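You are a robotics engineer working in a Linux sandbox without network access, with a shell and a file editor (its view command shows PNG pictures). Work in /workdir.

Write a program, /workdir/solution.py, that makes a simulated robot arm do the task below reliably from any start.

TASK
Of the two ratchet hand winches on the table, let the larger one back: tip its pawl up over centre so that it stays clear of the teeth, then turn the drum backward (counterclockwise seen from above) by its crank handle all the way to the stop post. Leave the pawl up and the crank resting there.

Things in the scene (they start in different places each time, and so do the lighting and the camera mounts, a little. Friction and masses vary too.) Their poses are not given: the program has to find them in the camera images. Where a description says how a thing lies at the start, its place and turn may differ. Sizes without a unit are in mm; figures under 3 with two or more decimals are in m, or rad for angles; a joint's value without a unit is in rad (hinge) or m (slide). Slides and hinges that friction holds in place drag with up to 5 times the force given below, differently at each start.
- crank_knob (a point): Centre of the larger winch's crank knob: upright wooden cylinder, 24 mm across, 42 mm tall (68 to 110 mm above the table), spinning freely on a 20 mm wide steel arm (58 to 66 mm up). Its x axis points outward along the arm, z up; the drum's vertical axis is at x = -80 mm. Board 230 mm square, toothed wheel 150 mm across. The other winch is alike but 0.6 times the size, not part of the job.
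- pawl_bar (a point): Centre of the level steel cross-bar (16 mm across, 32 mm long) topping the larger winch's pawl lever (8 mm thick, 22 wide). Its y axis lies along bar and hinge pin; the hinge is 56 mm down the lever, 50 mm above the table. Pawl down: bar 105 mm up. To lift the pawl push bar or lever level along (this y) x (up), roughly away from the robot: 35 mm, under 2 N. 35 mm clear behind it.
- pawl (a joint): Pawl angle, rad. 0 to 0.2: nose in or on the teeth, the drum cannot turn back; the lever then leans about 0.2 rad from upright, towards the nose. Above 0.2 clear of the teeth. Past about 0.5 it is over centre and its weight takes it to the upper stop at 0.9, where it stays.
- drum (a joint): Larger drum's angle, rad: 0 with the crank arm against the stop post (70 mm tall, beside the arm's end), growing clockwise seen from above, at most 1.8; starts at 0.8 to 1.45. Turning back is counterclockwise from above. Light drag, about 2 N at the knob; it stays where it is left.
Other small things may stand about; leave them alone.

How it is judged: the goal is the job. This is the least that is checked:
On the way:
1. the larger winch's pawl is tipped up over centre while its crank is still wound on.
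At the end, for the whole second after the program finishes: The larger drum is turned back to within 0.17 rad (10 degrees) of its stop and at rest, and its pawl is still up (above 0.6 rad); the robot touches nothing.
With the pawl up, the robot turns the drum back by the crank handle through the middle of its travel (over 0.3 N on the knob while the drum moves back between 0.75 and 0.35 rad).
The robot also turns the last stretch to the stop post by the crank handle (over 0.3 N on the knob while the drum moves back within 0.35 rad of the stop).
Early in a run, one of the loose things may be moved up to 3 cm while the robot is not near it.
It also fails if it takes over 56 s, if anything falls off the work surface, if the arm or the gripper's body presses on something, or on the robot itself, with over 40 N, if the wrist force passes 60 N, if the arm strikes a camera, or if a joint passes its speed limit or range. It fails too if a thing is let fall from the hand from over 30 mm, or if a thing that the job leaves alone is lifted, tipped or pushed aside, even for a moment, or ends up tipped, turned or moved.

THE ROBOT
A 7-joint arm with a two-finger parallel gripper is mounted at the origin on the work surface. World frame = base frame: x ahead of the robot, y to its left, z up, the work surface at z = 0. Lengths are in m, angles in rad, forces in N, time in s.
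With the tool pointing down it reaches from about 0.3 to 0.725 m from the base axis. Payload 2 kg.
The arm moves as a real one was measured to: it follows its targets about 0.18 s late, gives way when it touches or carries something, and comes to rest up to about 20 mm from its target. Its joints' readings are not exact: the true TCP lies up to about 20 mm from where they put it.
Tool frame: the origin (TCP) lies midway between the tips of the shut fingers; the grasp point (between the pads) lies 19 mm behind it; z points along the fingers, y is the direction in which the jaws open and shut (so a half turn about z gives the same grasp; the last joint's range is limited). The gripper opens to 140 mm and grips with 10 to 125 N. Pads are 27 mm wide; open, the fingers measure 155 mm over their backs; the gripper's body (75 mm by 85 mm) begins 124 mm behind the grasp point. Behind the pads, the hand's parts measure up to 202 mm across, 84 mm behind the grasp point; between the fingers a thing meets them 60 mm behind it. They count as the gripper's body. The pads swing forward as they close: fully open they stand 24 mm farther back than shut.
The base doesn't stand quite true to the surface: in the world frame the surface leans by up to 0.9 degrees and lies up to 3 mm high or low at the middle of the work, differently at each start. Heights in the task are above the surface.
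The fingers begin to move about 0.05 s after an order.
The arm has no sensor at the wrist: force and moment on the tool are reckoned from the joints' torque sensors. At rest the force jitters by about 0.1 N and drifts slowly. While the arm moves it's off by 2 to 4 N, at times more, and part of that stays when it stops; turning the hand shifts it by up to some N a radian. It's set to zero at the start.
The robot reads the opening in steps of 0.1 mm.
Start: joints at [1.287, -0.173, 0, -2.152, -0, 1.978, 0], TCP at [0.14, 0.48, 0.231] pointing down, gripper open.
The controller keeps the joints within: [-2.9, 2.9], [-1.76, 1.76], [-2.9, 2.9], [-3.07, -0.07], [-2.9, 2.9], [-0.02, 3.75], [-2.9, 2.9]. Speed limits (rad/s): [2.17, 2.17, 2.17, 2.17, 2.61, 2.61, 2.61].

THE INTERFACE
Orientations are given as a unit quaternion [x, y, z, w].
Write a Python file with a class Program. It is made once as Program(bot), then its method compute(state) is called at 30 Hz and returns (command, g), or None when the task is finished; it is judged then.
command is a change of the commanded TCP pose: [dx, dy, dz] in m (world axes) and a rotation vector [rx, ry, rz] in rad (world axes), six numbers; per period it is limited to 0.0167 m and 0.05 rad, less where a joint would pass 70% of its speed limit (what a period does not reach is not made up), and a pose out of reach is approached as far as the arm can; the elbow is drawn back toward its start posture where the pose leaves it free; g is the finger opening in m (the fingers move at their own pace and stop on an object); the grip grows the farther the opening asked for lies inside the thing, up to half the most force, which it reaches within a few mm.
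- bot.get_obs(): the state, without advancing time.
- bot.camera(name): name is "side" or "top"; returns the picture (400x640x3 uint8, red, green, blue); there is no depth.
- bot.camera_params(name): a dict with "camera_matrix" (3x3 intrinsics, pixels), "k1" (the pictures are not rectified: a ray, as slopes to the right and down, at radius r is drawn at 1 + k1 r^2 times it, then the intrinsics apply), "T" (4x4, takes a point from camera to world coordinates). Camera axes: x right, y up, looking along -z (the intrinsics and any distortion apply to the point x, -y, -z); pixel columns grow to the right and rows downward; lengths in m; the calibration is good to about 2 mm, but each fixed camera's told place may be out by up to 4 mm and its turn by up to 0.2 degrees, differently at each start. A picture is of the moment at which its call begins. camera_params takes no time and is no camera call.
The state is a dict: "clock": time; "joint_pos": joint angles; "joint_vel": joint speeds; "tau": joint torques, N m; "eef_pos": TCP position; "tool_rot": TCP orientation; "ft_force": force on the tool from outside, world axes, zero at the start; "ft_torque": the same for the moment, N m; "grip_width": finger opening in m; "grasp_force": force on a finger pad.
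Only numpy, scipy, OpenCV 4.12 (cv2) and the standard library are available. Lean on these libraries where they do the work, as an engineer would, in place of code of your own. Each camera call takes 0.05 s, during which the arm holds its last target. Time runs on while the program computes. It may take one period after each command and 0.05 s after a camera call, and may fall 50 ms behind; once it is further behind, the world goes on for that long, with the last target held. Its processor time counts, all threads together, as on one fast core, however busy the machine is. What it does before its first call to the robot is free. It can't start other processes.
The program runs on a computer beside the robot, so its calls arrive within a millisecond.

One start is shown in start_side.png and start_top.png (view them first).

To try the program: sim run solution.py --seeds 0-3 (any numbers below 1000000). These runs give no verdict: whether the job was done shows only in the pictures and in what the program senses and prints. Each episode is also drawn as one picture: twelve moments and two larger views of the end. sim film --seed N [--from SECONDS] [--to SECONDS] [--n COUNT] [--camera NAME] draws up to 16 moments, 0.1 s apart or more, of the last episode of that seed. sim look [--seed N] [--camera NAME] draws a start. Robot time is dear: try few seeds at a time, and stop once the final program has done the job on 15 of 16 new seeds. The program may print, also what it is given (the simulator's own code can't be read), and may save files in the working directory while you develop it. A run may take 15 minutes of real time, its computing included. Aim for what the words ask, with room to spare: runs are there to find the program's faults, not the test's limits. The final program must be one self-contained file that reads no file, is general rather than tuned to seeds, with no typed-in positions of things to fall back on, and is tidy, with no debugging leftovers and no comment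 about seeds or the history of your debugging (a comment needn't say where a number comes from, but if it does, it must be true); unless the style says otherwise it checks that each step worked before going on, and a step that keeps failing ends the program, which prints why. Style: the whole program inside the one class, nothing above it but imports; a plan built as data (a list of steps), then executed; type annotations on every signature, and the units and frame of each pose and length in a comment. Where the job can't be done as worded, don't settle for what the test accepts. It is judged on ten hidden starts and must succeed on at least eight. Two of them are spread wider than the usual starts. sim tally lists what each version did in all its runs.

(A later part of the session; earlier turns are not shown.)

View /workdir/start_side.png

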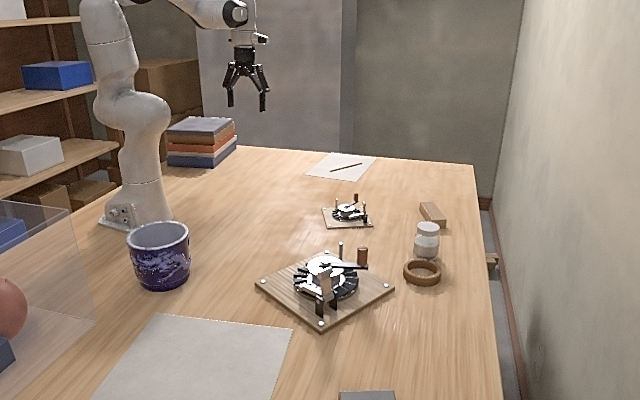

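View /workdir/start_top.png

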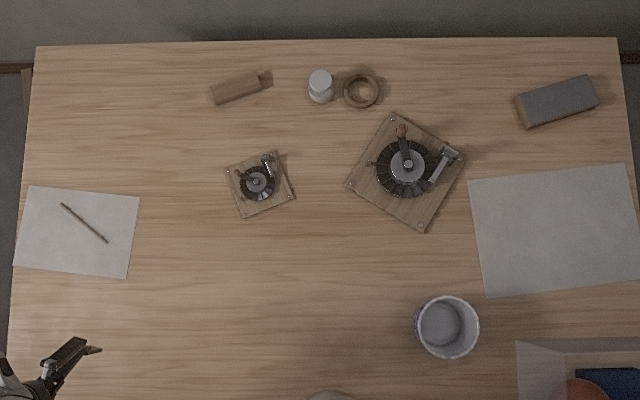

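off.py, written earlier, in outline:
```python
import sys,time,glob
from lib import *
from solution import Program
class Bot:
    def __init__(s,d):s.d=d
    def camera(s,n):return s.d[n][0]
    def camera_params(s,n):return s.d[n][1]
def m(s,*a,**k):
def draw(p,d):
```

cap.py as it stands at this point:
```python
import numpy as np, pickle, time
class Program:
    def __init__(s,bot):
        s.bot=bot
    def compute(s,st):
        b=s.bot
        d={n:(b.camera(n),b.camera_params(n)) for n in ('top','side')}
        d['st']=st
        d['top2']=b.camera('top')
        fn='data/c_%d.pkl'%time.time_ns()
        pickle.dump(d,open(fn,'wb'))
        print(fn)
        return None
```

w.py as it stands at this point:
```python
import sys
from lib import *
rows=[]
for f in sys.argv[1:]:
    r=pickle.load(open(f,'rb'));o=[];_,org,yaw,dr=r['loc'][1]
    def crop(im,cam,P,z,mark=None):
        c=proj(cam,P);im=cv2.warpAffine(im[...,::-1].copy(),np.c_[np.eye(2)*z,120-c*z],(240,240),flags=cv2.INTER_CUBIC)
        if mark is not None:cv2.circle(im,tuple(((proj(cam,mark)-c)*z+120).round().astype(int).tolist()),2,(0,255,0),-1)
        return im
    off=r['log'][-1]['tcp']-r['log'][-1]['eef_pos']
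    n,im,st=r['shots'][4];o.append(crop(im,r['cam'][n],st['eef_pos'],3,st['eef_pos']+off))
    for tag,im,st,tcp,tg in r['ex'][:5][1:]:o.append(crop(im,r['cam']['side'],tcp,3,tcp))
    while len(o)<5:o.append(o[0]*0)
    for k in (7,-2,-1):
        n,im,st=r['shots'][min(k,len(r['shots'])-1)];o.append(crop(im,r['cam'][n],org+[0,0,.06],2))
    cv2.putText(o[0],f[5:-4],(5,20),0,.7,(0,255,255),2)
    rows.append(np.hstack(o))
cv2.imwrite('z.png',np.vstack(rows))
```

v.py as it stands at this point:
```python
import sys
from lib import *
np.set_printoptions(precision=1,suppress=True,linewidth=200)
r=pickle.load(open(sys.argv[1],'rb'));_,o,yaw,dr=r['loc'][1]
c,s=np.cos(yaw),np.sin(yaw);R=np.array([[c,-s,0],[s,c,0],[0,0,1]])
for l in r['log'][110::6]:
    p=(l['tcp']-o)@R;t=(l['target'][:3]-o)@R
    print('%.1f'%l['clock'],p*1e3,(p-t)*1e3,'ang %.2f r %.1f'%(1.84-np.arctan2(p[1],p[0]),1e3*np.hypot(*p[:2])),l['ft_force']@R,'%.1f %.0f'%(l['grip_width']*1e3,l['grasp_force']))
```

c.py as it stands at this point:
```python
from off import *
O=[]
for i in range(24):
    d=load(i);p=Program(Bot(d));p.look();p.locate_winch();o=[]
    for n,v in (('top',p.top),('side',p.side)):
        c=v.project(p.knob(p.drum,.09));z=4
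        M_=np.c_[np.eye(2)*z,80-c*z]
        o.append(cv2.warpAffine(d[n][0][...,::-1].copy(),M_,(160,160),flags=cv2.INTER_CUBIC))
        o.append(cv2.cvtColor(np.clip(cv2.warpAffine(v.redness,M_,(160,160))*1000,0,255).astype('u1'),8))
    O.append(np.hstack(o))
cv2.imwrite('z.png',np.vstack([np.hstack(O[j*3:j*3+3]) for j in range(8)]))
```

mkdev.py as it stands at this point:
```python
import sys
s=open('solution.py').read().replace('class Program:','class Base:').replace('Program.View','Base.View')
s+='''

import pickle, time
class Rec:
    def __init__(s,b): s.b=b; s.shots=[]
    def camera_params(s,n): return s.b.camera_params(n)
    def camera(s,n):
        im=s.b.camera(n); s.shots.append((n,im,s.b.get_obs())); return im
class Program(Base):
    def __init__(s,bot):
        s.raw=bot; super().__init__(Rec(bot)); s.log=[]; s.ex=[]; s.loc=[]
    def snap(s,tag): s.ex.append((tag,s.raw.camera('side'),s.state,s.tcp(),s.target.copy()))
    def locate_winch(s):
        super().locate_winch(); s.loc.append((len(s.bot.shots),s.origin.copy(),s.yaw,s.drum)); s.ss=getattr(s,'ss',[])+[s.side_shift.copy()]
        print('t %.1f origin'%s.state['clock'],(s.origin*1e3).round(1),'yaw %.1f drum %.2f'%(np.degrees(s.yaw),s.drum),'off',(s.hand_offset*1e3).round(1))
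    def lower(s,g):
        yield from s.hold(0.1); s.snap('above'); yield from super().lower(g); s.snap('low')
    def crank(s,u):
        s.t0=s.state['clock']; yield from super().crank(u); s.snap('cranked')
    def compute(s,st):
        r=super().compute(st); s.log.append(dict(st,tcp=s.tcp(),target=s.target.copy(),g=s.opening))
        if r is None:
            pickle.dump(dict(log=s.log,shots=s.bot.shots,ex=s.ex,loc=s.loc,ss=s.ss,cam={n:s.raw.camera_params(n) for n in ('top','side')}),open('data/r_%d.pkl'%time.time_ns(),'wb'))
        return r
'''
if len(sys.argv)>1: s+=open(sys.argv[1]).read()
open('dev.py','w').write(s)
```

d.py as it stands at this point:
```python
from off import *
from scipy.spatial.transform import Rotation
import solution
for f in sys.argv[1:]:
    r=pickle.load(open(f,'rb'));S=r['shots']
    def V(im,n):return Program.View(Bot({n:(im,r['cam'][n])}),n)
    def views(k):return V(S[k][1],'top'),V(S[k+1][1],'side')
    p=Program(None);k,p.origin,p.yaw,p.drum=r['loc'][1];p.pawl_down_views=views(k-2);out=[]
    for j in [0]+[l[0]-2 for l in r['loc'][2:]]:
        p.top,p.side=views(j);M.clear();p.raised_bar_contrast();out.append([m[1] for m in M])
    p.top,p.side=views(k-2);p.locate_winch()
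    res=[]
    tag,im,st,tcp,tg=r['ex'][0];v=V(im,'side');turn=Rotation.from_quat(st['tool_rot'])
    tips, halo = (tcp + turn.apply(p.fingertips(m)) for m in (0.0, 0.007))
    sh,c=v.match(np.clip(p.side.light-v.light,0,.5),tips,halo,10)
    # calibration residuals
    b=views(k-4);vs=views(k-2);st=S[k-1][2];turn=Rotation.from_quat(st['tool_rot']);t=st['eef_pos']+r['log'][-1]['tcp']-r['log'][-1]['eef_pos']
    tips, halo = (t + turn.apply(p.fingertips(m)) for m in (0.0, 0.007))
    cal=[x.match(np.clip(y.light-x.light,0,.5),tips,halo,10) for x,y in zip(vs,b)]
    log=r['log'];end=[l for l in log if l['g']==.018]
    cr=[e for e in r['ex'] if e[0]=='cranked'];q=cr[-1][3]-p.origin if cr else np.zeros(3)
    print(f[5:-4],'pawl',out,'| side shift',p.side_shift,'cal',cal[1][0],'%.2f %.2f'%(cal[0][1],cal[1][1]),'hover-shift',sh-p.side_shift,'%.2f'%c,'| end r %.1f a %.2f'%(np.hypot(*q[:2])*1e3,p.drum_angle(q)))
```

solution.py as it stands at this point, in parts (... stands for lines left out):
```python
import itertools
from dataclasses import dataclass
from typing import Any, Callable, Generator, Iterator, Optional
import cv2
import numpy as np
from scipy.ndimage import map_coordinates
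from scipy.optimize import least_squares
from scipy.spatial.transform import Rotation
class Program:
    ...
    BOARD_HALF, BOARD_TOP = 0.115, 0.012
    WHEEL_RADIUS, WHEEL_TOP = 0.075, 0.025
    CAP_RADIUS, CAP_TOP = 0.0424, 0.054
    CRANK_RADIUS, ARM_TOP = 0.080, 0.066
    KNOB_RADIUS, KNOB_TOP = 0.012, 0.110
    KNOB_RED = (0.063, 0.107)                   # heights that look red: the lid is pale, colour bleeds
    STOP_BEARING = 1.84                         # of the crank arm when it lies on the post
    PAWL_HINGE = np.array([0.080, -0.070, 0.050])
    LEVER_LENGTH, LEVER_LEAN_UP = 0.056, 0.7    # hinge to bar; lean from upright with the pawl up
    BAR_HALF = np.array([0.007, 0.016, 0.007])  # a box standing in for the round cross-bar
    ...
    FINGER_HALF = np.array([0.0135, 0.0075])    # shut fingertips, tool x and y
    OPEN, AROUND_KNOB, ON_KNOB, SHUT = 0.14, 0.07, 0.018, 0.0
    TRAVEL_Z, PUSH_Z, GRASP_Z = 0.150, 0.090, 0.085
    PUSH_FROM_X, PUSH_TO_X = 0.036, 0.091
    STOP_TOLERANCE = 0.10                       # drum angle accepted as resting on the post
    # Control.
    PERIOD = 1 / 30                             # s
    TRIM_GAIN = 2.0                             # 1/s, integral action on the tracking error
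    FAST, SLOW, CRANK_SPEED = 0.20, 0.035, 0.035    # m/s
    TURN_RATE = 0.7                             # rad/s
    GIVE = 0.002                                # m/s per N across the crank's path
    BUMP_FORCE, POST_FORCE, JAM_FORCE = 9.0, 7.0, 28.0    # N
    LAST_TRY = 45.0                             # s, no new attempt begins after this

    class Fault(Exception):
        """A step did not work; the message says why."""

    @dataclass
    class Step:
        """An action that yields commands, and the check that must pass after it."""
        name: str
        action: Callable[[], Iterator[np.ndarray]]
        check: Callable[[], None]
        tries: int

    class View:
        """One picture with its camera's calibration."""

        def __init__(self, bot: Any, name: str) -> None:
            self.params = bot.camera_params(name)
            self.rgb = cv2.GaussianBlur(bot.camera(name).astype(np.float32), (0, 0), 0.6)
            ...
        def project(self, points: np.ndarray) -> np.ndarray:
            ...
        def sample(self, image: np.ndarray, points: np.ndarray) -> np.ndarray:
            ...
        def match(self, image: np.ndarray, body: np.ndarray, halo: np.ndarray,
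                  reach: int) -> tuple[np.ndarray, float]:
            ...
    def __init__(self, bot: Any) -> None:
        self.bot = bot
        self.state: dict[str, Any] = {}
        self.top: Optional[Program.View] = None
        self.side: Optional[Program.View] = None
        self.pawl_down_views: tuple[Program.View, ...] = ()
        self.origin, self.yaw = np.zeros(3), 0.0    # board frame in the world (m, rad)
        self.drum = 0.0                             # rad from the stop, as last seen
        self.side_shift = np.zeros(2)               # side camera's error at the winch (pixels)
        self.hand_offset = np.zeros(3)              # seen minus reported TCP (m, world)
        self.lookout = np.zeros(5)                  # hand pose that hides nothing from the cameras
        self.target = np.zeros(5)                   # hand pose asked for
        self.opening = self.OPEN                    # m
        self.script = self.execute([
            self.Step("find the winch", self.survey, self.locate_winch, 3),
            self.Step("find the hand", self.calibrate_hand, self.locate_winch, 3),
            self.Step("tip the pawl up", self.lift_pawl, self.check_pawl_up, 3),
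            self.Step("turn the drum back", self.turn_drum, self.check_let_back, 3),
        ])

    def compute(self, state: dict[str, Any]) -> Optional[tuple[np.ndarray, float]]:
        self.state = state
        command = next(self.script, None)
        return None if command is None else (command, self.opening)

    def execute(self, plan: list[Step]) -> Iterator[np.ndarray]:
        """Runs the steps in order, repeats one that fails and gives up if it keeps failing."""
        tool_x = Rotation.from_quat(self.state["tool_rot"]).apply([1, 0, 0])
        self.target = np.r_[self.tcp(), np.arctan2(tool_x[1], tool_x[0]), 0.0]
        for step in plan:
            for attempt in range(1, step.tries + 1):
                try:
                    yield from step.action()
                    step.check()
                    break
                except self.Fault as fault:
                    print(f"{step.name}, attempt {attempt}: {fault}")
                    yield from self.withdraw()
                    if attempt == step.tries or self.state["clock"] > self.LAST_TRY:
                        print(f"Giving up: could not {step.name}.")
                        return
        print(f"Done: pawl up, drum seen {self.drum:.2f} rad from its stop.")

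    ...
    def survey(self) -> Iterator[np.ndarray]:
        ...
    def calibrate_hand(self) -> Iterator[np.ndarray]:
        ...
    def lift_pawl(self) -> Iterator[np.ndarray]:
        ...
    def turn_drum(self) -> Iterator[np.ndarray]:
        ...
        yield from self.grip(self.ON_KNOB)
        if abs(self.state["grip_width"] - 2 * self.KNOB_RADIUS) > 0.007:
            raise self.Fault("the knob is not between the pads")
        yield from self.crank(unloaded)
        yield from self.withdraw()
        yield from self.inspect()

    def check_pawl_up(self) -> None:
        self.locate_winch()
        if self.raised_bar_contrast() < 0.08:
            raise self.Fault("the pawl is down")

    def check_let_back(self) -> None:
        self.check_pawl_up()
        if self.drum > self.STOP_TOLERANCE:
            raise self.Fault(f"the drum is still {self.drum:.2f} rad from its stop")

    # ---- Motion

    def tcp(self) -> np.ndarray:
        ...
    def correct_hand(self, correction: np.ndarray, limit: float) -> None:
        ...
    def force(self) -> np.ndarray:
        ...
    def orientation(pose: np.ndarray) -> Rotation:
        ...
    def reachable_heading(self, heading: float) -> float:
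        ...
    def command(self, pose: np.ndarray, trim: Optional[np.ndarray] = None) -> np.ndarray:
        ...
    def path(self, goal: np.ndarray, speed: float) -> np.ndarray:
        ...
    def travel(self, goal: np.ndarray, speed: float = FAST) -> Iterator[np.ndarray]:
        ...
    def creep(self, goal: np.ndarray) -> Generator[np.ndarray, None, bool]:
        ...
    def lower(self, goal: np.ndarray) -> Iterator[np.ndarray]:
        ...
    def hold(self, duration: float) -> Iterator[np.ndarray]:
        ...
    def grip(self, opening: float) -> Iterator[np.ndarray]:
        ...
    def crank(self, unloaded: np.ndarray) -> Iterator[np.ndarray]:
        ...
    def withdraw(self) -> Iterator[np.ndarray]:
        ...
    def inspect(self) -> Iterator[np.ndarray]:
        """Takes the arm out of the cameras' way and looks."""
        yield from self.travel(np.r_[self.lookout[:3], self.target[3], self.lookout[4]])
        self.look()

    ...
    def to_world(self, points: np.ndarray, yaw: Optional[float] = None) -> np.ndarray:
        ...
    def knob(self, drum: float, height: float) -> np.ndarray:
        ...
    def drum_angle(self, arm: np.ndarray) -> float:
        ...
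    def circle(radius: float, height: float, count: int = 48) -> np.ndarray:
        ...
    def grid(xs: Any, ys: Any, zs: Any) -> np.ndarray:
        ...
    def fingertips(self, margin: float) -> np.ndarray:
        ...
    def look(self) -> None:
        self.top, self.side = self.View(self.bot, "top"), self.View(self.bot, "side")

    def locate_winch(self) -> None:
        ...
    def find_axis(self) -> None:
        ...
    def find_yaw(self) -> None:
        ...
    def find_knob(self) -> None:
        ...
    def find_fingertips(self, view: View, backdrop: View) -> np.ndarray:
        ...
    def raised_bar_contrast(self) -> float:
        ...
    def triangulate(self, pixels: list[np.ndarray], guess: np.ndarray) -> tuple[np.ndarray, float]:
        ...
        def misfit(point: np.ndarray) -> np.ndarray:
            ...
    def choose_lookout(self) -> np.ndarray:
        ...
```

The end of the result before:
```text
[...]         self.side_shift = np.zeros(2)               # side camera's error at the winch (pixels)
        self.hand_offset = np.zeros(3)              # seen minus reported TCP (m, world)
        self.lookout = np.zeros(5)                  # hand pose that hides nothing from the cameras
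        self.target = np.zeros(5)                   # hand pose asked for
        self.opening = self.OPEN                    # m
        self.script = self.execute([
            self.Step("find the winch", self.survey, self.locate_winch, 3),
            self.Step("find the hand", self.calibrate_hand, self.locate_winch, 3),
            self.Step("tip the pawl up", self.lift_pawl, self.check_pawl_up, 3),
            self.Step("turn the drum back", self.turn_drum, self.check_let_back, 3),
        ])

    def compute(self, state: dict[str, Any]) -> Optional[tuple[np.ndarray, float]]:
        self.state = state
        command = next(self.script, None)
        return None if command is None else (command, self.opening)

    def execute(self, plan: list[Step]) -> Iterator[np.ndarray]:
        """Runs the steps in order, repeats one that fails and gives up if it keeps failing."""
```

```bash
cd /workdir; python3 - <<'E'
s=open('solution.py').read()
s=s.replace('''        """An action that yields commands, and the check that must pass after it."""
        name: str
        action: Callable[[], Iterator[np.ndarray]]
        check: Callable[[], None]
        tries: int
''','''        """An action that yields commands, the checks that follow it, and what precedes a retry."""
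        name: str
        action: Callable[[], Iterator[np.ndarray]]
        checks: tuple[Callable[[], None], ...]
        before_retry: Optional[Callable[[], Iterator[np.ndarray]]] = None
        tries: int = 3
''')
a=s.index("        self.script = ");b=s.index("    def compute")
s=s[:a]+'''        self.script = self.execute([
            self.Step("find the winch", self.survey, (self.locate_winch,)),
            self.Step("find the hand", self.calibrate_hand, (self.check_hand_offset,)),
            self.Step("tip the pawl up", self.lift_pawl, (self.check_pawl_up,), self.inspect),
            self.Step("turn the drum back", self.turn_drum,
                      (self.check_pawl_up, self.check_drum_back), self.inspect),
        ])

'''+s[b:]
s=s.replace("""                    yield from step.action()
                    step.check()
""","""                    if attempt > 1 and step.before_retry:
                        yield from step.before_retry()
                    yield from step.action()
                    for check in step.checks:
                        check()
""")
s=s.replace("""    def check_pawl_up(self) -> None:
        self.locate_winch()
        if self.raised_bar_contrast() < 0.08:""","""    def check_hand_offset(self) -> None:
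        if np.linalg.norm(self.hand_offset) > 0.04:
            raise self.Fault("the hand's offset is more than the joints' errors can explain")

    def check_pawl_up(self) -> None:
        if self.raised_bar_contrast() < 0.06:""")
s=s.replace("""    def check_let_back(self) -> None:
        self.check_pawl_up()
""","""    def check_drum_back(self) -> None:
""")
s=s.replace('''way and looks."""
        yield from self.travel(np.r_[self.lookout[:3], self.target[3], self.lookout[4]])
        self.look()
''','''way and finds the crank again."""
        yield from self.travel(np.r_[self.lookout[:3], self.target[3], self.lookout[4]])
        self.look()
        self.find_axis()
        self.find_knob()
''')
s=s.replace('''        self.top, self.side = self.View(self.bot, "top"), self.View(self.bot, "side")
''','''        """Takes both pictures, and the robot's state between them."""
        self.top = self.View(self.bot, "top")
        self.state = self.bot.get_obs()
        self.side = self.View(self.bot, "side")
''')
s=s.replace("LAST_TRY = 45.0","LAST_TRY = 42.0")
open('solution.py','w').write(s)
s=open('mkdev.py').read()
s=s.replace("def locate_winch(s):\n        super().locate_winch();","def find_knob(s):\n        super().find_knob();")
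s=s.replace("    def camera_params(s,n): return s.b","    def get_obs(s): return s.b.get_obs()\n    def camera_params(s,n): return s.b")
s=s.replace("open('data/r_%d.pkl'%time.time_ns(),'wb'))","open(fn:='data/r_%d.pkl'%time.time_ns(),'wb')); print('FILE',fn)")
s=s.replace("    def lower(s,g):","""    def correct_hand(s,c,l): print('  corr',(c*1e3).round(1)); super().correct_hand(c,l)
    def raised_bar_contrast(s): c=super().raised_bar_contrast(); print('  bar %.3f'%c); return c
    def lower(s,g):""")
open('mkdev.py','w').write(s)
s=open('off.py').read().replace("    def camera(s,n)","    def get_obs(s):return {}\n    def camera(s,n)");open('off.py','w').write(s)
E
cat > go.sh <<'E'
#!/bin/bash
python3 mkdev.py $2; sim run dev.py --seeds $1 > out.txt; grep -v -e FILE -e drawn out.txt
awk '/^seed .*ran|^seed [0-9]+:/{s=$2; sub(":","",s)} /FILE/{print "mv",$2,"data/R" s ".pkl"}' out.txt | sh
E
cat > d.py <<'E'
from off import *
from scipy.spatial.transform import Rotation
for f in sys.argv[1:]:
    r=pickle.load(open(f,'rb'));S=r['shots']
    def V(im,n):return Program.View(Bot({n:(im,r['cam'][n])}),n)
    def views(k):return V(S[k][1],'top'),V(S[k+1][1],'side')
    p=Program(None);k,p.origin,p.yaw,p.drum=r['loc'][1];p.top,p.side=views(k-2);p.side_shift=r['ss'][1]
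    tag,im,st,tcp,tg=r['ex'][0];v=V(im,'side');turn=Rotation.from_quat(st['tool_rot'])
    tips, halo = (tcp + turn.apply(p.fingertips(m)) for m in (0.0, 0.007))
    sh,c=v.match(np.clip(p.side.light-v.light,0,.5),tips,halo,6)
    cs=[]
    for j,n in ((k,0),(k+1,1),(k+3,1)):
        p.state=S[j][2];p.hand_offset=r['log'][-1]['tcp']-r['log'][-1]['eef_pos'];M.clear()
        try:p.find_fingertips(V(S[j][1],S[j][0]),(p.top,p.side)[n])
        except p.Fault:pass
        cs.append(M[0][1])
    cr=[e for e in r['ex'] if e[0]=='cranked'];q=cr[-1][3]-p.origin if cr else np.zeros(3)
    log=r['log'];F=np.array([l['ft_force'] for l in log]);g=np.array([l['g'] for l in log]);w=[l['grip_width'] for l in log if l['g']==.018]
    print(f[5:-4],'tips',cs,'hover-shift',sh-p.side_shift,'%.2f'%c,'| end r %.1f a %.2f'%(np.hypot(*q[:2])*1e3,p.drum_angle(q)),'Fpawl %.1f'%np.linalg.norm(F[g==0],axis=1).max(),'Fopen %.1f'%np.linalg.norm(F[g==.07],axis=1).max(),'w %.1f'%(1e3*min(w or [0])))
E
sim run cap.py --seeds 24-71 | grep -c data/; i=24; for f in $(ls data/c_*); do mv $f data/s$i.pkl; i=$((i+1)); done; python3 off.py 24 72
./go.sh 13-16; python3 d.py data/R1[3-6].pkl; python3 w.py data/R1[3-6].pkl
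```

View /workdir/z.png

```text
48
24 [541.5 -65.1  -2.5] 14.5 1.35 [(array([0.5, 1. ]), 0.042), (array([-0.8,  1. ]), 0.096)] [ 60. 150. 160.] 0.06
25 [467.   97.   -0.3] -23.0 0.96 [(array([-1. ,  1.2]), 0.026), (array([ 1.8, -1. ]), 0.045)] [ 60. 150. 160.] 0.05
26 [ 481.5 -174.4   -2.6] -22.0 1.43 [(array([-0.2,  0. ]), 0.026), (array([-2.2,  1.5]), 0.076)] [  0. 150. 160.] 0.05
27 [574.1  80.3  -5.1] 4.0 0.91 [(array([0.2, 1.2]), 0.028), (array([0.8, 1.2]), 0.068)] [-30. 150. 160.] 0.05
28 [495.6 191.6  -3.7] -4.5 1.35 [(array([-1.8,  0.5]), 0.05), (array([0.2, 0.5]), 0.089)] [-60. 150. 160.] 0.05
29 [442.3 105.2  -2.7] -23.0 0.95 [(array([-0.8,  0.5]), 0.042), (array([0.2, 0.5]), 0.042)] [ 60. 150. 160.] 0.05
30 [ 560.4 -176.2   -1.6] 11.5 0.98 [(array([-0.2, -0.5]), 0.028), (array([-5. ,  1.8]), 0.054)] [ 60. 180. 160.] 0.05
31 [458.9 110.6  -6.2] -12.0 1.18 [(array([-0.8,  1.5]), 0.045), (array([0.8, 1.2]), 0.107)] [ 60. 150. 160.] 0.05
32 [ 525.6 -169.7    1.9] -10.0 1.11 [(array([ 0. , -0.5]), 0.035), (array([ 0.5, -0.8]), 0.049)] [-30. 180. 160.] 0.05
33 [ 498.4 -110.2   -2.6] 7.5 1.17 [(array([0. , 0.5]), 0.037), (array([-0.8,  1. ]), 0.038)] [-30. 150. 160.] 0.05
34 [ 475.4 -303.7   -3. ] 23.5 1.38 [(array([ 0.5, -2.2]), 0.027), (array([0.5, 2.2]), 0.065)] [  0. 210. 160.] 0.05
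35 [520.6  72.2  -3.1] 3.5 1.45 [(array([0. , 0.5]), 0.031), (array([1.8, 0.5]), 0.037)] [-30. 150. 160.] 0.05
36 [ 479.  -219.    -0.2] 9.0 0.86 [(array([-0.5, -3.2]), 0.031), (array([1. , 0.8]), 0.031)] [ 60. 180. 160.] 0.05
37 [416.5 144.4   5.5] 11.0 0.91 [(array([0. , 1.2]), 0.04), (array([-0.8, -1.8]), 0.051)] [ 30. 150. 160.] 0.05
38 [512.3  90.8   3.5] 16.0 1.11 [(array([ 2. , -0.8]), 0.043), (array([ 0.5, -0.5]), 0.089)] [  0. 150. 160.] 0.05
39 [ 480.3 -184.3   -2.1] -11.5 1.27 [(array([0.2, 1.2]), 0.031), (array([0.2, 0.5]), 0.035)] [ 60. 150. 160.] 0.05
40 [538.1 122.1   8.7] 8.0 1.09 [(array([0.2, 0.5]), 0.038), (array([-0.8, -2.8]), 0.088)] [-30. 150. 160.] 0.05
41 [ 594.3 -203.2   -1. ] -33.0 1.27 [(array([0.5, 0.8]), 0.038), (array([ 5.2, -0.8]), 0.079)] [  0. 210. 160.] 0.05
42 [514.8 278.9  -3.7] 14.0 1.21 [(array([0.2, 0.8]), 0.056), (array([-0.2,  1. ]), 0.065)] [-90. 150. 160.] 0.05
43 [476.3  87.2  -2.2] 8.5 1.09 [(array([0. , 1.2]), 0.038), (array([1.8, 0. ]), 0.07)] [  0. 150. 160.] 0.05
44 [470.3 223.5  17.3] 13.5 1.25 [(array([0. , 1.2]), 0.045), (array([-3.2, -4.5]), 0.074)] [-30. 150. 160.] 0.05
45 [582.8  90.2  -3.5] 4.0 1.19 [(array([1. , 0.5]), 0.039), (array([-1.5,  1.8]), 0.026)] [ 30. 150. 160.] 0.05
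46 [484.3 182.3  -1.7] 22.5 1.29 [(array([0.5, 1.5]), 0.039), (array([-1. ,  0.5]), 0.051)] [ 60. 180. 160.] 0.05
47 [527.6 170.5  -3.3] -4.5 0.94 [(array([0.2, 1. ]), 0.045), (array([-2.5,  1.5]), 0.092)] [-90. 150. 160.] 0.05
48 [488.8 248.7   1.3] 40.0 0.94 [(array([1.8, 0. ]), 0.052), (array([-1. ,  0.2]), 0.093)] [-60. 150. 160.] 0.05
49 [572.1 251.2  -4.9] 16.0 0.98 [(array([1.2, 0.5]), 0.049), (array([1. , 1.2]), 0.083)] [-90. 210. 160.] 0.06
50 [476.2  59.6   4.8] 0.5 0.9 [(array([-0.2,  1.5]), 0.026), (array([-0.2, -2. ]), 0.035)] [ 60. 150. 160.] 0.06
51 [ 544.9 -174.9    0.4] -23.0 1.12 [(array([0.2, 0.2]), 0.038), (array([-2. ,  0.2]), 0.078)] [  0. 180. 160.] 0.05
52 [ 579.  -198.    -0.2] -9.5 1.43 [(array([-0.2,  0.2]), 0.043), (array([ 2.8, -0.8]), 0.107)] [-30. 180. 160.] 0.05
53 [ 460.7 -291.4    2.5] -30.5 1.41 [(array([-0.2, -0.2]), 0.037), (array([-0.8, -1.2]), 0.105)] [ 30. 180. 160.] 0.05
54 [499.  -91.   -0.2] -17.5 1.13 [(array([0. , 0.5]), 0.032), (array([ 1.8, -0.5]), 0.051)] [  0. 150. 160.] 0.05
55 [ 541.3 -172.2   -1.4] 33.0 1.29 [(array([ 0.2, -3. ]), 0.024), (array([4. , 0.8]), 0.058)] [-120.  150.  160.] 0.05
56 [551.  128.    0.2] 36.0 0.97 [(array([0.5, 1. ]), 0.028), (array([-0.8,  0. ]), 0.069)] [-90. 150. 160.] 0.05
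57 [496.3 196.5   9. ] 3.0 1.03 [(array([0.8, 1. ]), 0.062), (array([-1.2, -2.5]), 0.101)] [ 60. 150. 160.] 0.05
58 [ 444.7 -247.9    9.1] -27.0 1.43 [(array([ 0.2, -0.2]), 0.04), (array([ 1. , -4.2]), 0.097)] [  0. 180. 160.] 0.05
59 [ 564.3 -236.    -5.9] -37.0 1.41 [(array([0., 1.]), 0.034), (array([-0.5,  2.8]), 0.066)] [  0. 180. 190.] 0.05
60 [ 585.7 -154.9    1.4] 10.5 1.02 [(array([0., 0.]), 0.023), (array([-2.2,  0. ]), 0.055)] [ 60. 180. 160.] 0.05
61 [451.1 -94.1  -1. ] 35.5 1.32 [(array([ 2.5, -0.2]), 0.028), (array([-1.2,  1.5]), 0.081)] [-30. 180. 160.] 0.05
62 [615.4 -69.4  -5.5] 9.5 0.93 [(array([0.2, 0.5]), 0.029), (array([2. , 1.5]), 0.058)] [-120.  150.  160.] 0.05
63 [ 584.3 -119.2    7.5] 9.5 1.45 [(array([-0.2,  0.2]), 0.038), (array([ 2.2, -4. ]), 0.076)] [-120.  150.  160.] 0.05
64 [ 531.2 -104.1   -1.2] -23.5 0.82 [(array([0. , 1.2]), 0.042), (array([-3.2,  0.8]), 0.075)] [-60. 180. 160.] 0.05
65 [ 516.5 -103.2   -3. ] 11.0 0.82 [(array([-0.2,  0. ]), 0.028), (array([-1. ,  1.2]), 0.067)] [-120.  150.  160.] 0.05
66 [ 477.7 -164.6   -4.4] 16.0 1.39 [(array([-0.8,  0.8]), 0.034), (array([3.5, 0.8]), 0.081)] [-30. 180. 160.] 0.05
67 [ 466.7 -165.7   -5.4] -22.0 1.41 [(array([0.5, 0.5]), 0.03), (array([-0.8,  2.5]), 0.057)] [ 60. 150. 190.] 0.04
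68 [467.6 105.7   2.4] 7.5 0.93 [(array([0.5, 0. ]), 0.025), (array([-1.5, -0.2]), 0.071)] [  0. 180. 160.] 0.05
69 [560.1 224.2   4. ] 21.0 0.94 [(array([0.2, 0. ]), 0.03), (array([ 0.5, -1.2]), 0.052)] [-120.  150.  160.] 0.04
70 [569.4 246.4   2.5] 22.0 1.24 [(array([1.2, 0. ]), 0.04), (array([ 1. , -0.8]), 0.058)] [-90. 210. 160.] 0.05
71 [555.4 168.9  -6.6] 11.5 0.82 [(array([0.5, 0.2]), 0.032), (array([0.2, 2. ]), 0.055)] [-60. 150. 160.] 0.05
seed 13: ran (32.07 s, 0.08 s of it while the program computed)
  peaks (forces smoothed over 0.04 s; joint_speed as a share of its limit): {'wrist_N': 11.93, 'joint_speed': 0.6}
  printed:
    t 0.1 origin [ 5.229e+02 -8.900e+01  3.000e-01] yaw -5.5 drum 1.46 off [0. 0. 0.]
    t 3.6 origin [522.9 -89.    0.6] yaw -5.5 drum 1.46 off [0. 0. 0.]
      corr [-8.   6.1 -0.9]
      corr [2.7 0.  1.6]
    t 15.5 origin [ 5.23e+02 -8.90e+01 -2.00e-01] yaw -5.5 drum 1.46 off [-5.4  6.1  0.7]
      bar 0.231
    t 30.6 origin [522.5 -90.8   3.2] yaw -5.5 drum 0.00 off [-5.4  6.1  0.7]
      bar 0.206
    Done: pawl up, drum seen 0.00 rad from its stop.
seed 14: ran (37.57 s, 0.12 s of it while the program computed)
  peaks (forces smoothed over 0.04 s; joint_speed as a share of its limit): {'wrist_N': 9.67, 'joint_speed': 0.63}
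  printed:
    t 0.1 origin [449.7 -67.3  -5.4] yaw 40.5 drum 1.15 off [0. 0. 0.]
    t 3.2 origin [449.7 -67.3  -5.4] yaw 40.5 drum 1.15 off [0. 0. 0.]
      corr [-13.    6.1  -7.4]
      corr [1.8 0.  0.6]
    t 19.0 origin [448.7 -68.3  -5.6] yaw 40.5 drum 1.17 off [-11.2   6.1  -6.8]
      bar 0.214
    t 36.1 origin [448.9 -65.4  -7.4] yaw 40.5 drum -0.01 off [-11.2   6.1  -6.8]
      bar 0.213
    Done: pawl up, drum seen -0.01 rad from its stop.
seed 15: ran (31.79 s, 0.07 s of it while the program computed)
  peaks (forces smoothed over 0.04 s; joint_speed as a share of its limit): {'wrist_N': 9.62, 'joint_speed': 0.31}
  printed:
    t 0.1 origin [509.6 261.8  -3.3] yaw -28.0 drum 1.47 off [0. 0. 0.]
    t 2.5 origin [508.5 261.7  -2.8] yaw -28.0 drum 1.47 off [0. 0. 0.]
      corr [-13.    5.4  -8.4]
      corr [0.4 0.  0.7]
    t 16.2 origin [508.7 261.8  -3.5] yaw -28.0 drum 1.47 off [-12.7   5.4  -7.7]
      bar 0.192
    t 30.4 origin [5.10e+02 2.59e+02 1.00e-01] yaw -28.0 drum -0.00 off [-12.7   5.4  -7.7]
      bar 0.127
    Done: pawl up, drum seen -0.00 rad from its stop.
seed 16: ran (33.69 s, 0.11 s of it while the program computed)
  peaks (forces smoothed over 0.04 s; joint_speed as a share of its limit): {'wrist_N': 10.76, 'joint_speed': 0.64}
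  printed:
    t 0.1 origin [ 457.8 -157.8    1.4] yaw 1.5 drum 1.34 off [0. 0. 0.]
    t 4.0 origin [ 458.9 -155.9    0.9] yaw 1.0 drum 1.33 off [0. 0. 0.]
      corr [-11.7   2.3  -5.8]
      corr [-1.7  0.   0.1]
    t 17.6 origin [ 458.8 -155.9    1.2] yaw 1.0 drum 1.34 off [-13.4   2.3  -5.7]
      bar 0.244
    t 32.3 origin [ 457.9 -156.9    0.8] yaw 1.0 drum -0.01 off [-13.4   2.3  -5.7]
      bar 0.227
    Done: pawl up, drum seen -0.01 rad from its stop.
4 run
R13 tips [0.325, 0.405, 0.383] hover-shift [2.2 0. ] 0.39 | end r 80.9 a 0.03 Fpawl 5.2 Fopen 13.1 w 21.1
R14 tips [0.316, 0.388, 0.371] hover-shift [ 2.6 -0.4] 0.39 | end r 84.2 a -0.03 Fpawl 7.1 Fopen 16.0 w 20.8
R15 tips [0.324, 0.398, 0.372] hover-shift [ 1.4 -0.7] 0.41 | end r 77.8 a 0.03 Fpawl 4.3 Fopen 8.0 w 20.8
R16 tips [0.336, 0.391, 0.378] hover-shift [ 3.4 -0.6] 0.38 | end r 86.1 a -0.00 Fpawl 6.7 Fopen 10.2 w 20.7
```

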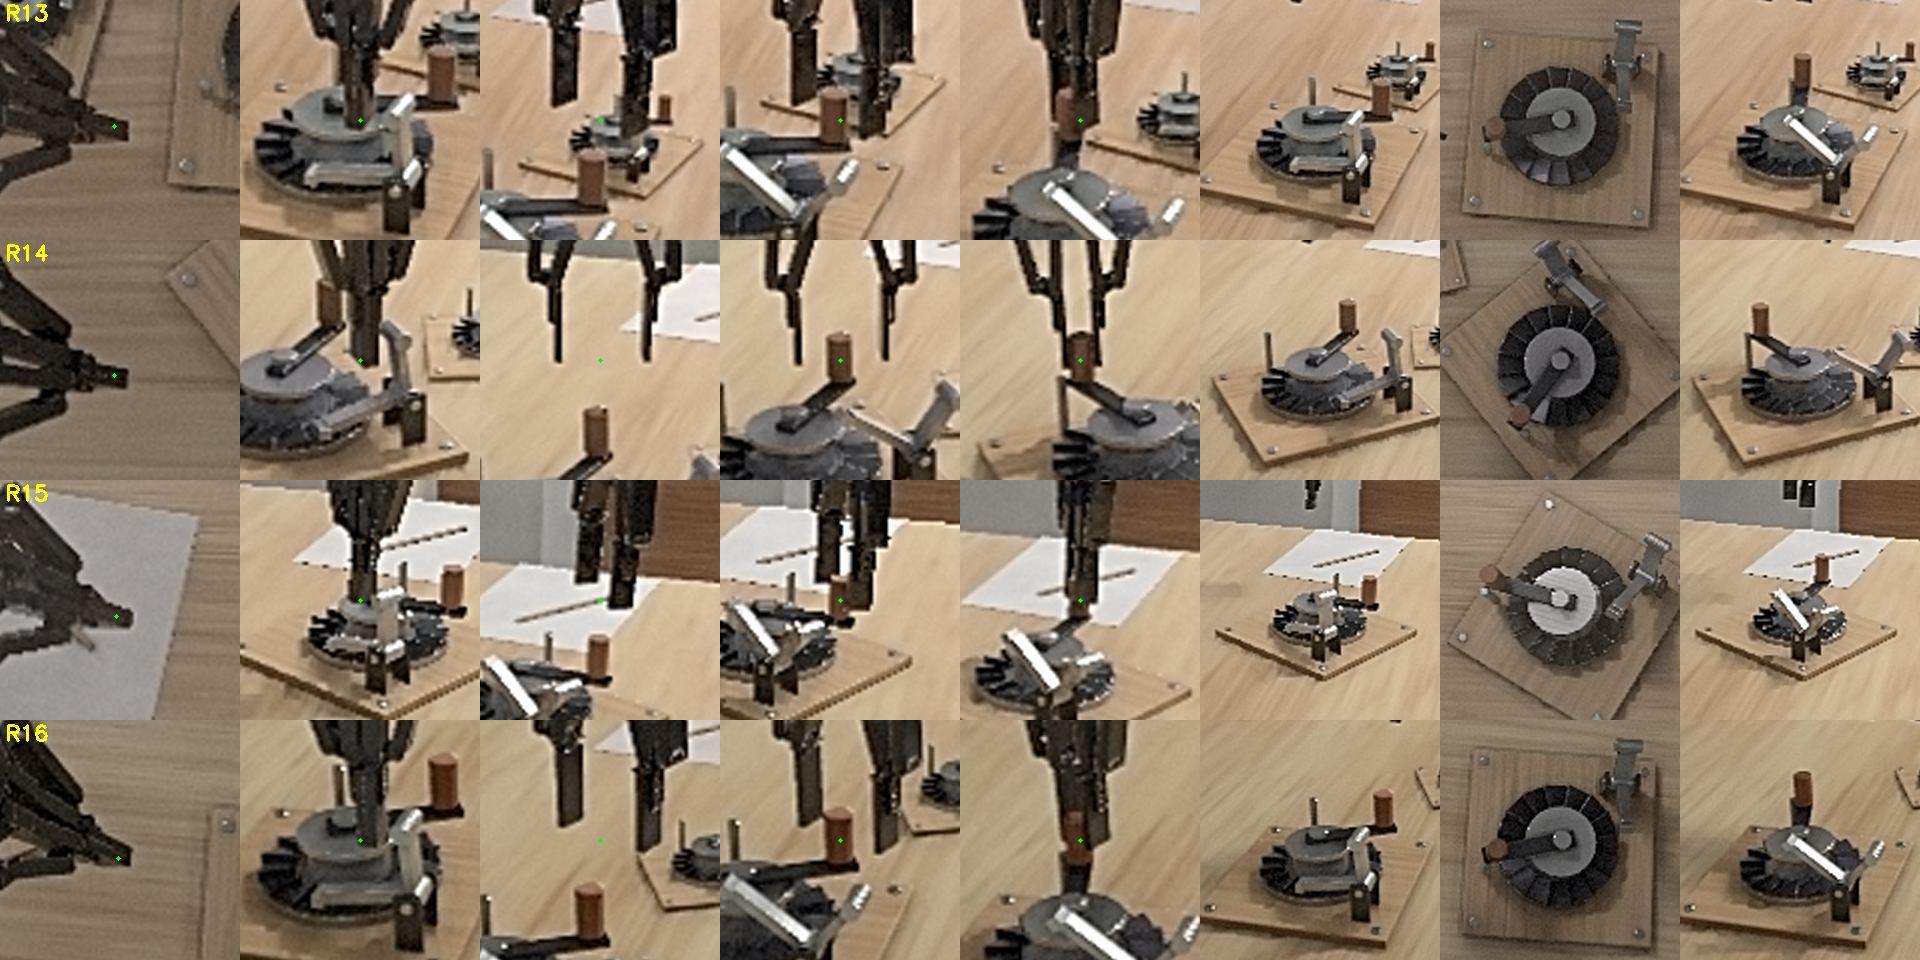

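```bash
cd /workdir; python3 v.py data/R14.pkl | tail -42; cat > c.py <<'E'
from off import *
O=[]
for i in (44,58,40,57,63,22,4,45,30,41,34,55):
    d=load(i);p=Program(Bot(d));p.look();p.locate_winch();O.append(draw(p,d))
cv2.imwrite('z.png',np.vstack([np.hstack(O[j*3:j*3+3]) for j in range(4)]))
E
python3 c.py
```

View /workdir/z.png

```text
27.8 [60.9 50.  86.1] [-0.2  0.2  1.2] ang 1.15 r 78.8 [-0.8  0.7 -0.4] 67.6 0
28.0 [60.8 49.6 85.8] [-0.3 -0.2  0.9] ang 1.15 r 78.5 [-5.7  0.3  7.9] 21.0 58
28.2 [60.7 49.3 86. ] [ 2.1 -3.   0.7] ang 1.16 r 78.2 [-2.1  0.6  1.9] 20.8 62
28.4 [60.7 49.4 85.9] [ 6.9 -7.9 -0.5] ang 1.16 r 78.3 [-1.7 -0.2  2.9] 20.8 62
28.6 [60.5 49.6 86. ] [ 11.6 -12.9  -1.3] ang 1.15 r 78.3 [ 0.5 -2.4  0.9] 20.8 62
28.8 [58.9 51.9 85.9] [ 14.7 -15.7  -1.6] ang 1.12 r 78.5 [ 1.4 -4.1 -0.4] 20.8 62
29.0 [54.6 57.1 85.9] [ 15.6 -15.3  -1.7] ang 1.03 r 79.0 [ 2.5 -3.3 -0.7] 20.8 62
29.2 [49.5 62.2 85.8] [ 16.1 -14.4  -2. ] ang 0.94 r 79.5 [ 2.6 -3.4  0.4] 20.8 62
29.4 [43.9 66.9 85.7] [ 16.4 -13.5  -2.2] ang 0.85 r 80.0 [ 2.6 -3.1 -0.2] 20.8 62
29.6 [38.1 70.9 85.6] [ 16.8 -12.7  -2.6] ang 0.76 r 80.5 [ 3.  -2.9  0.3] 20.8 62
29.8 [32.  74.4 85.5] [ 17.2 -11.9  -2.7] ang 0.68 r 81.0 [ 3.1 -2.4 -0.7] 20.8 62
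30.0 [25.8 77.3 85.4] [ 17.7 -10.9  -2.6] ang 0.59 r 81.5 [ 2.  -2.9 -1. ] 20.8 61
30.2 [19.4 79.6 85.4] [18.3 -9.8 -2.2] ang 0.51 r 81.9 [ 2.6 -3.2 -2.2] 20.8 61
30.4 [13.1 81.3 85.3] [18.9 -9.  -1.6] ang 0.43 r 82.3 [ 2.7 -1.7 -1.7] 20.8 61
30.6 [ 6.8 82.4 85.3] [19.7 -8.  -1.3] ang 0.35 r 82.7 [ 3.7 -2.8 -0.3] 20.8 61
30.8 [ 0.5 83.  85.2] [20.5 -6.4 -1.1] ang 0.28 r 83.0 [ 4.7 -3.7 -1.4] 20.8 61
31.0 [-5.8 83.1 85.2] [21.2 -4.9 -1.4] ang 0.20 r 83.3 [ 5.1 -2.8  0.2] 20.8 61
31.2 [-11.9  82.8  85.2] [19.  -3.7 -1.6] ang 0.13 r 83.6 [ 4.4 -2.7 -0.1] 20.8 61
31.4 [-16.5  82.2  85.2] [17.7 -2.5 -1.3] ang 0.07 r 83.8 [ 4.5 -1.8 -0.9] 20.8 61
31.6 [-19.3  81.6  85.2] [18.1 -1.6 -1.4] ang 0.04 r 83.9 [ 4.8 -0.1  0.5] 20.8 62
31.8 [-22.1  81.   85.2] [18.7 -1.  -1.9] ang 0.00 r 84.0 [5.6 0.2 0.8] 20.8 62
32.0 [-24.8  80.4  85.2] [19.2 -0.2 -1.7] ang -0.03 r 84.2 [11.1  1.4 -4.7] 20.8 61
32.2 [-24.8  80.4  85.1] [22.4  1.2 -1. ] ang -0.03 r 84.1 [ 9.8  1.6 -2.2] 20.8 61
32.4 [-24.9  80.4  85.1] [23.9  1.8 -0.6] ang -0.03 r 84.1 [11.4  2.6 -2.2] 20.8 61
32.6 [-25.   80.4  85.1] [19.2  1.5 -0.5] ang -0.03 r 84.2 [11.7  3.  -2.8] 20.8 61
32.8 [-24.7  80.5  85.2] [ 6.2  0.5 -0.1] ang -0.03 r 84.2 [ 8.4  1.2 -3. ] 20.8 61
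33.0 [-24.6  80.6  85.2] [ 6.4  0.7 -0.1] ang -0.03 r 84.2 [ 5.5 -0.9 -3.4] 20.8 61
33.2 [-24.5  80.6  85.2] [ 6.4  0.6 -0.1] ang -0.03 r 84.2 [ 5.6 -1.  -3.7] 20.8 61
33.5 [-25.2  80.6  84.4] [ 5.8  0.7 -0.9] ang -0.03 r 84.4 [ 1.4  0.6 -1.7] 47.3 0
33.7 [-26.   79.8  84.4] [ 4.9 -0.2 -0.9] ang -0.05 r 83.9 [ 0.7  0.5 -1.9] 70.0 0
33.9 [-26.1  79.7  84.4] [ 4.9 -0.2 -9.1] ang -0.05 r 83.8 [ 0.6  0.6 -1.8] 70.0 0
34.1 [-25.7  79.3  85.2] [  5.2  -0.6 -27.1] ang -0.04 r 83.4 [ 0.4  0.8 -1.2] 70.0 0
34.3 [-25.   78.7  97.4] [  5.9  -1.2 -35.7] ang -0.04 r 82.6 [ 1.   0.8 -2.2] 70.0 0
34.5 [-24.   77.7 120.1] [  7.   -2.2 -27.5] ang -0.03 r 81.3 [ 2.4 -0.3 -1. ] 70.0 0
34.7 [-23.5  77.3 138. ] [  7.4  -2.6 -11.8] ang -0.03 r 80.8 [ 0.4 -0.8 -1.7] 70.0 0
34.9 [-23.5  77.3 142.8] [ 7.4 -2.6 -7. ] ang -0.03 r 80.8 [ 1.2 -2.2 -1.8] 70.0 0
35.1 [-23.7  77.4 142.8] [ 1.6 -7.9 -7.6] ang -0.03 r 80.9 [ 1.4 -2.1 -2. ] 70.0 0
35.3 [-18.7  82.4 142.9] [-28.  -35.3 -10.9] ang 0.05 r 84.5 [-1.3 -3.6 -1.1] 70.0 0
35.5 [  7.3 110.8 148.2] [-43.8 -46.   -9.8] ang 0.33 r 111.1 [-1.5 -0.6  0.3] 70.0 0
35.7 [ 45.9 157.4 157.7] [-25.3 -18.4  -2.3] ang 0.55 r 164.0 [2.7 1.1 0.5] 70.0 0
35.9 [ 73.  185.9 157.6] [ 1.7 10.  -2.4] ang 0.64 r 199.7 [-1.1  5.  -0.3] 70.0 0
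36.1 [ 77.6 180.5 152.5] [ 6.3  4.7 -7.5] ang 0.68 r 196.5 [ 0.9  1.1 -0.4] 70.0 0
```

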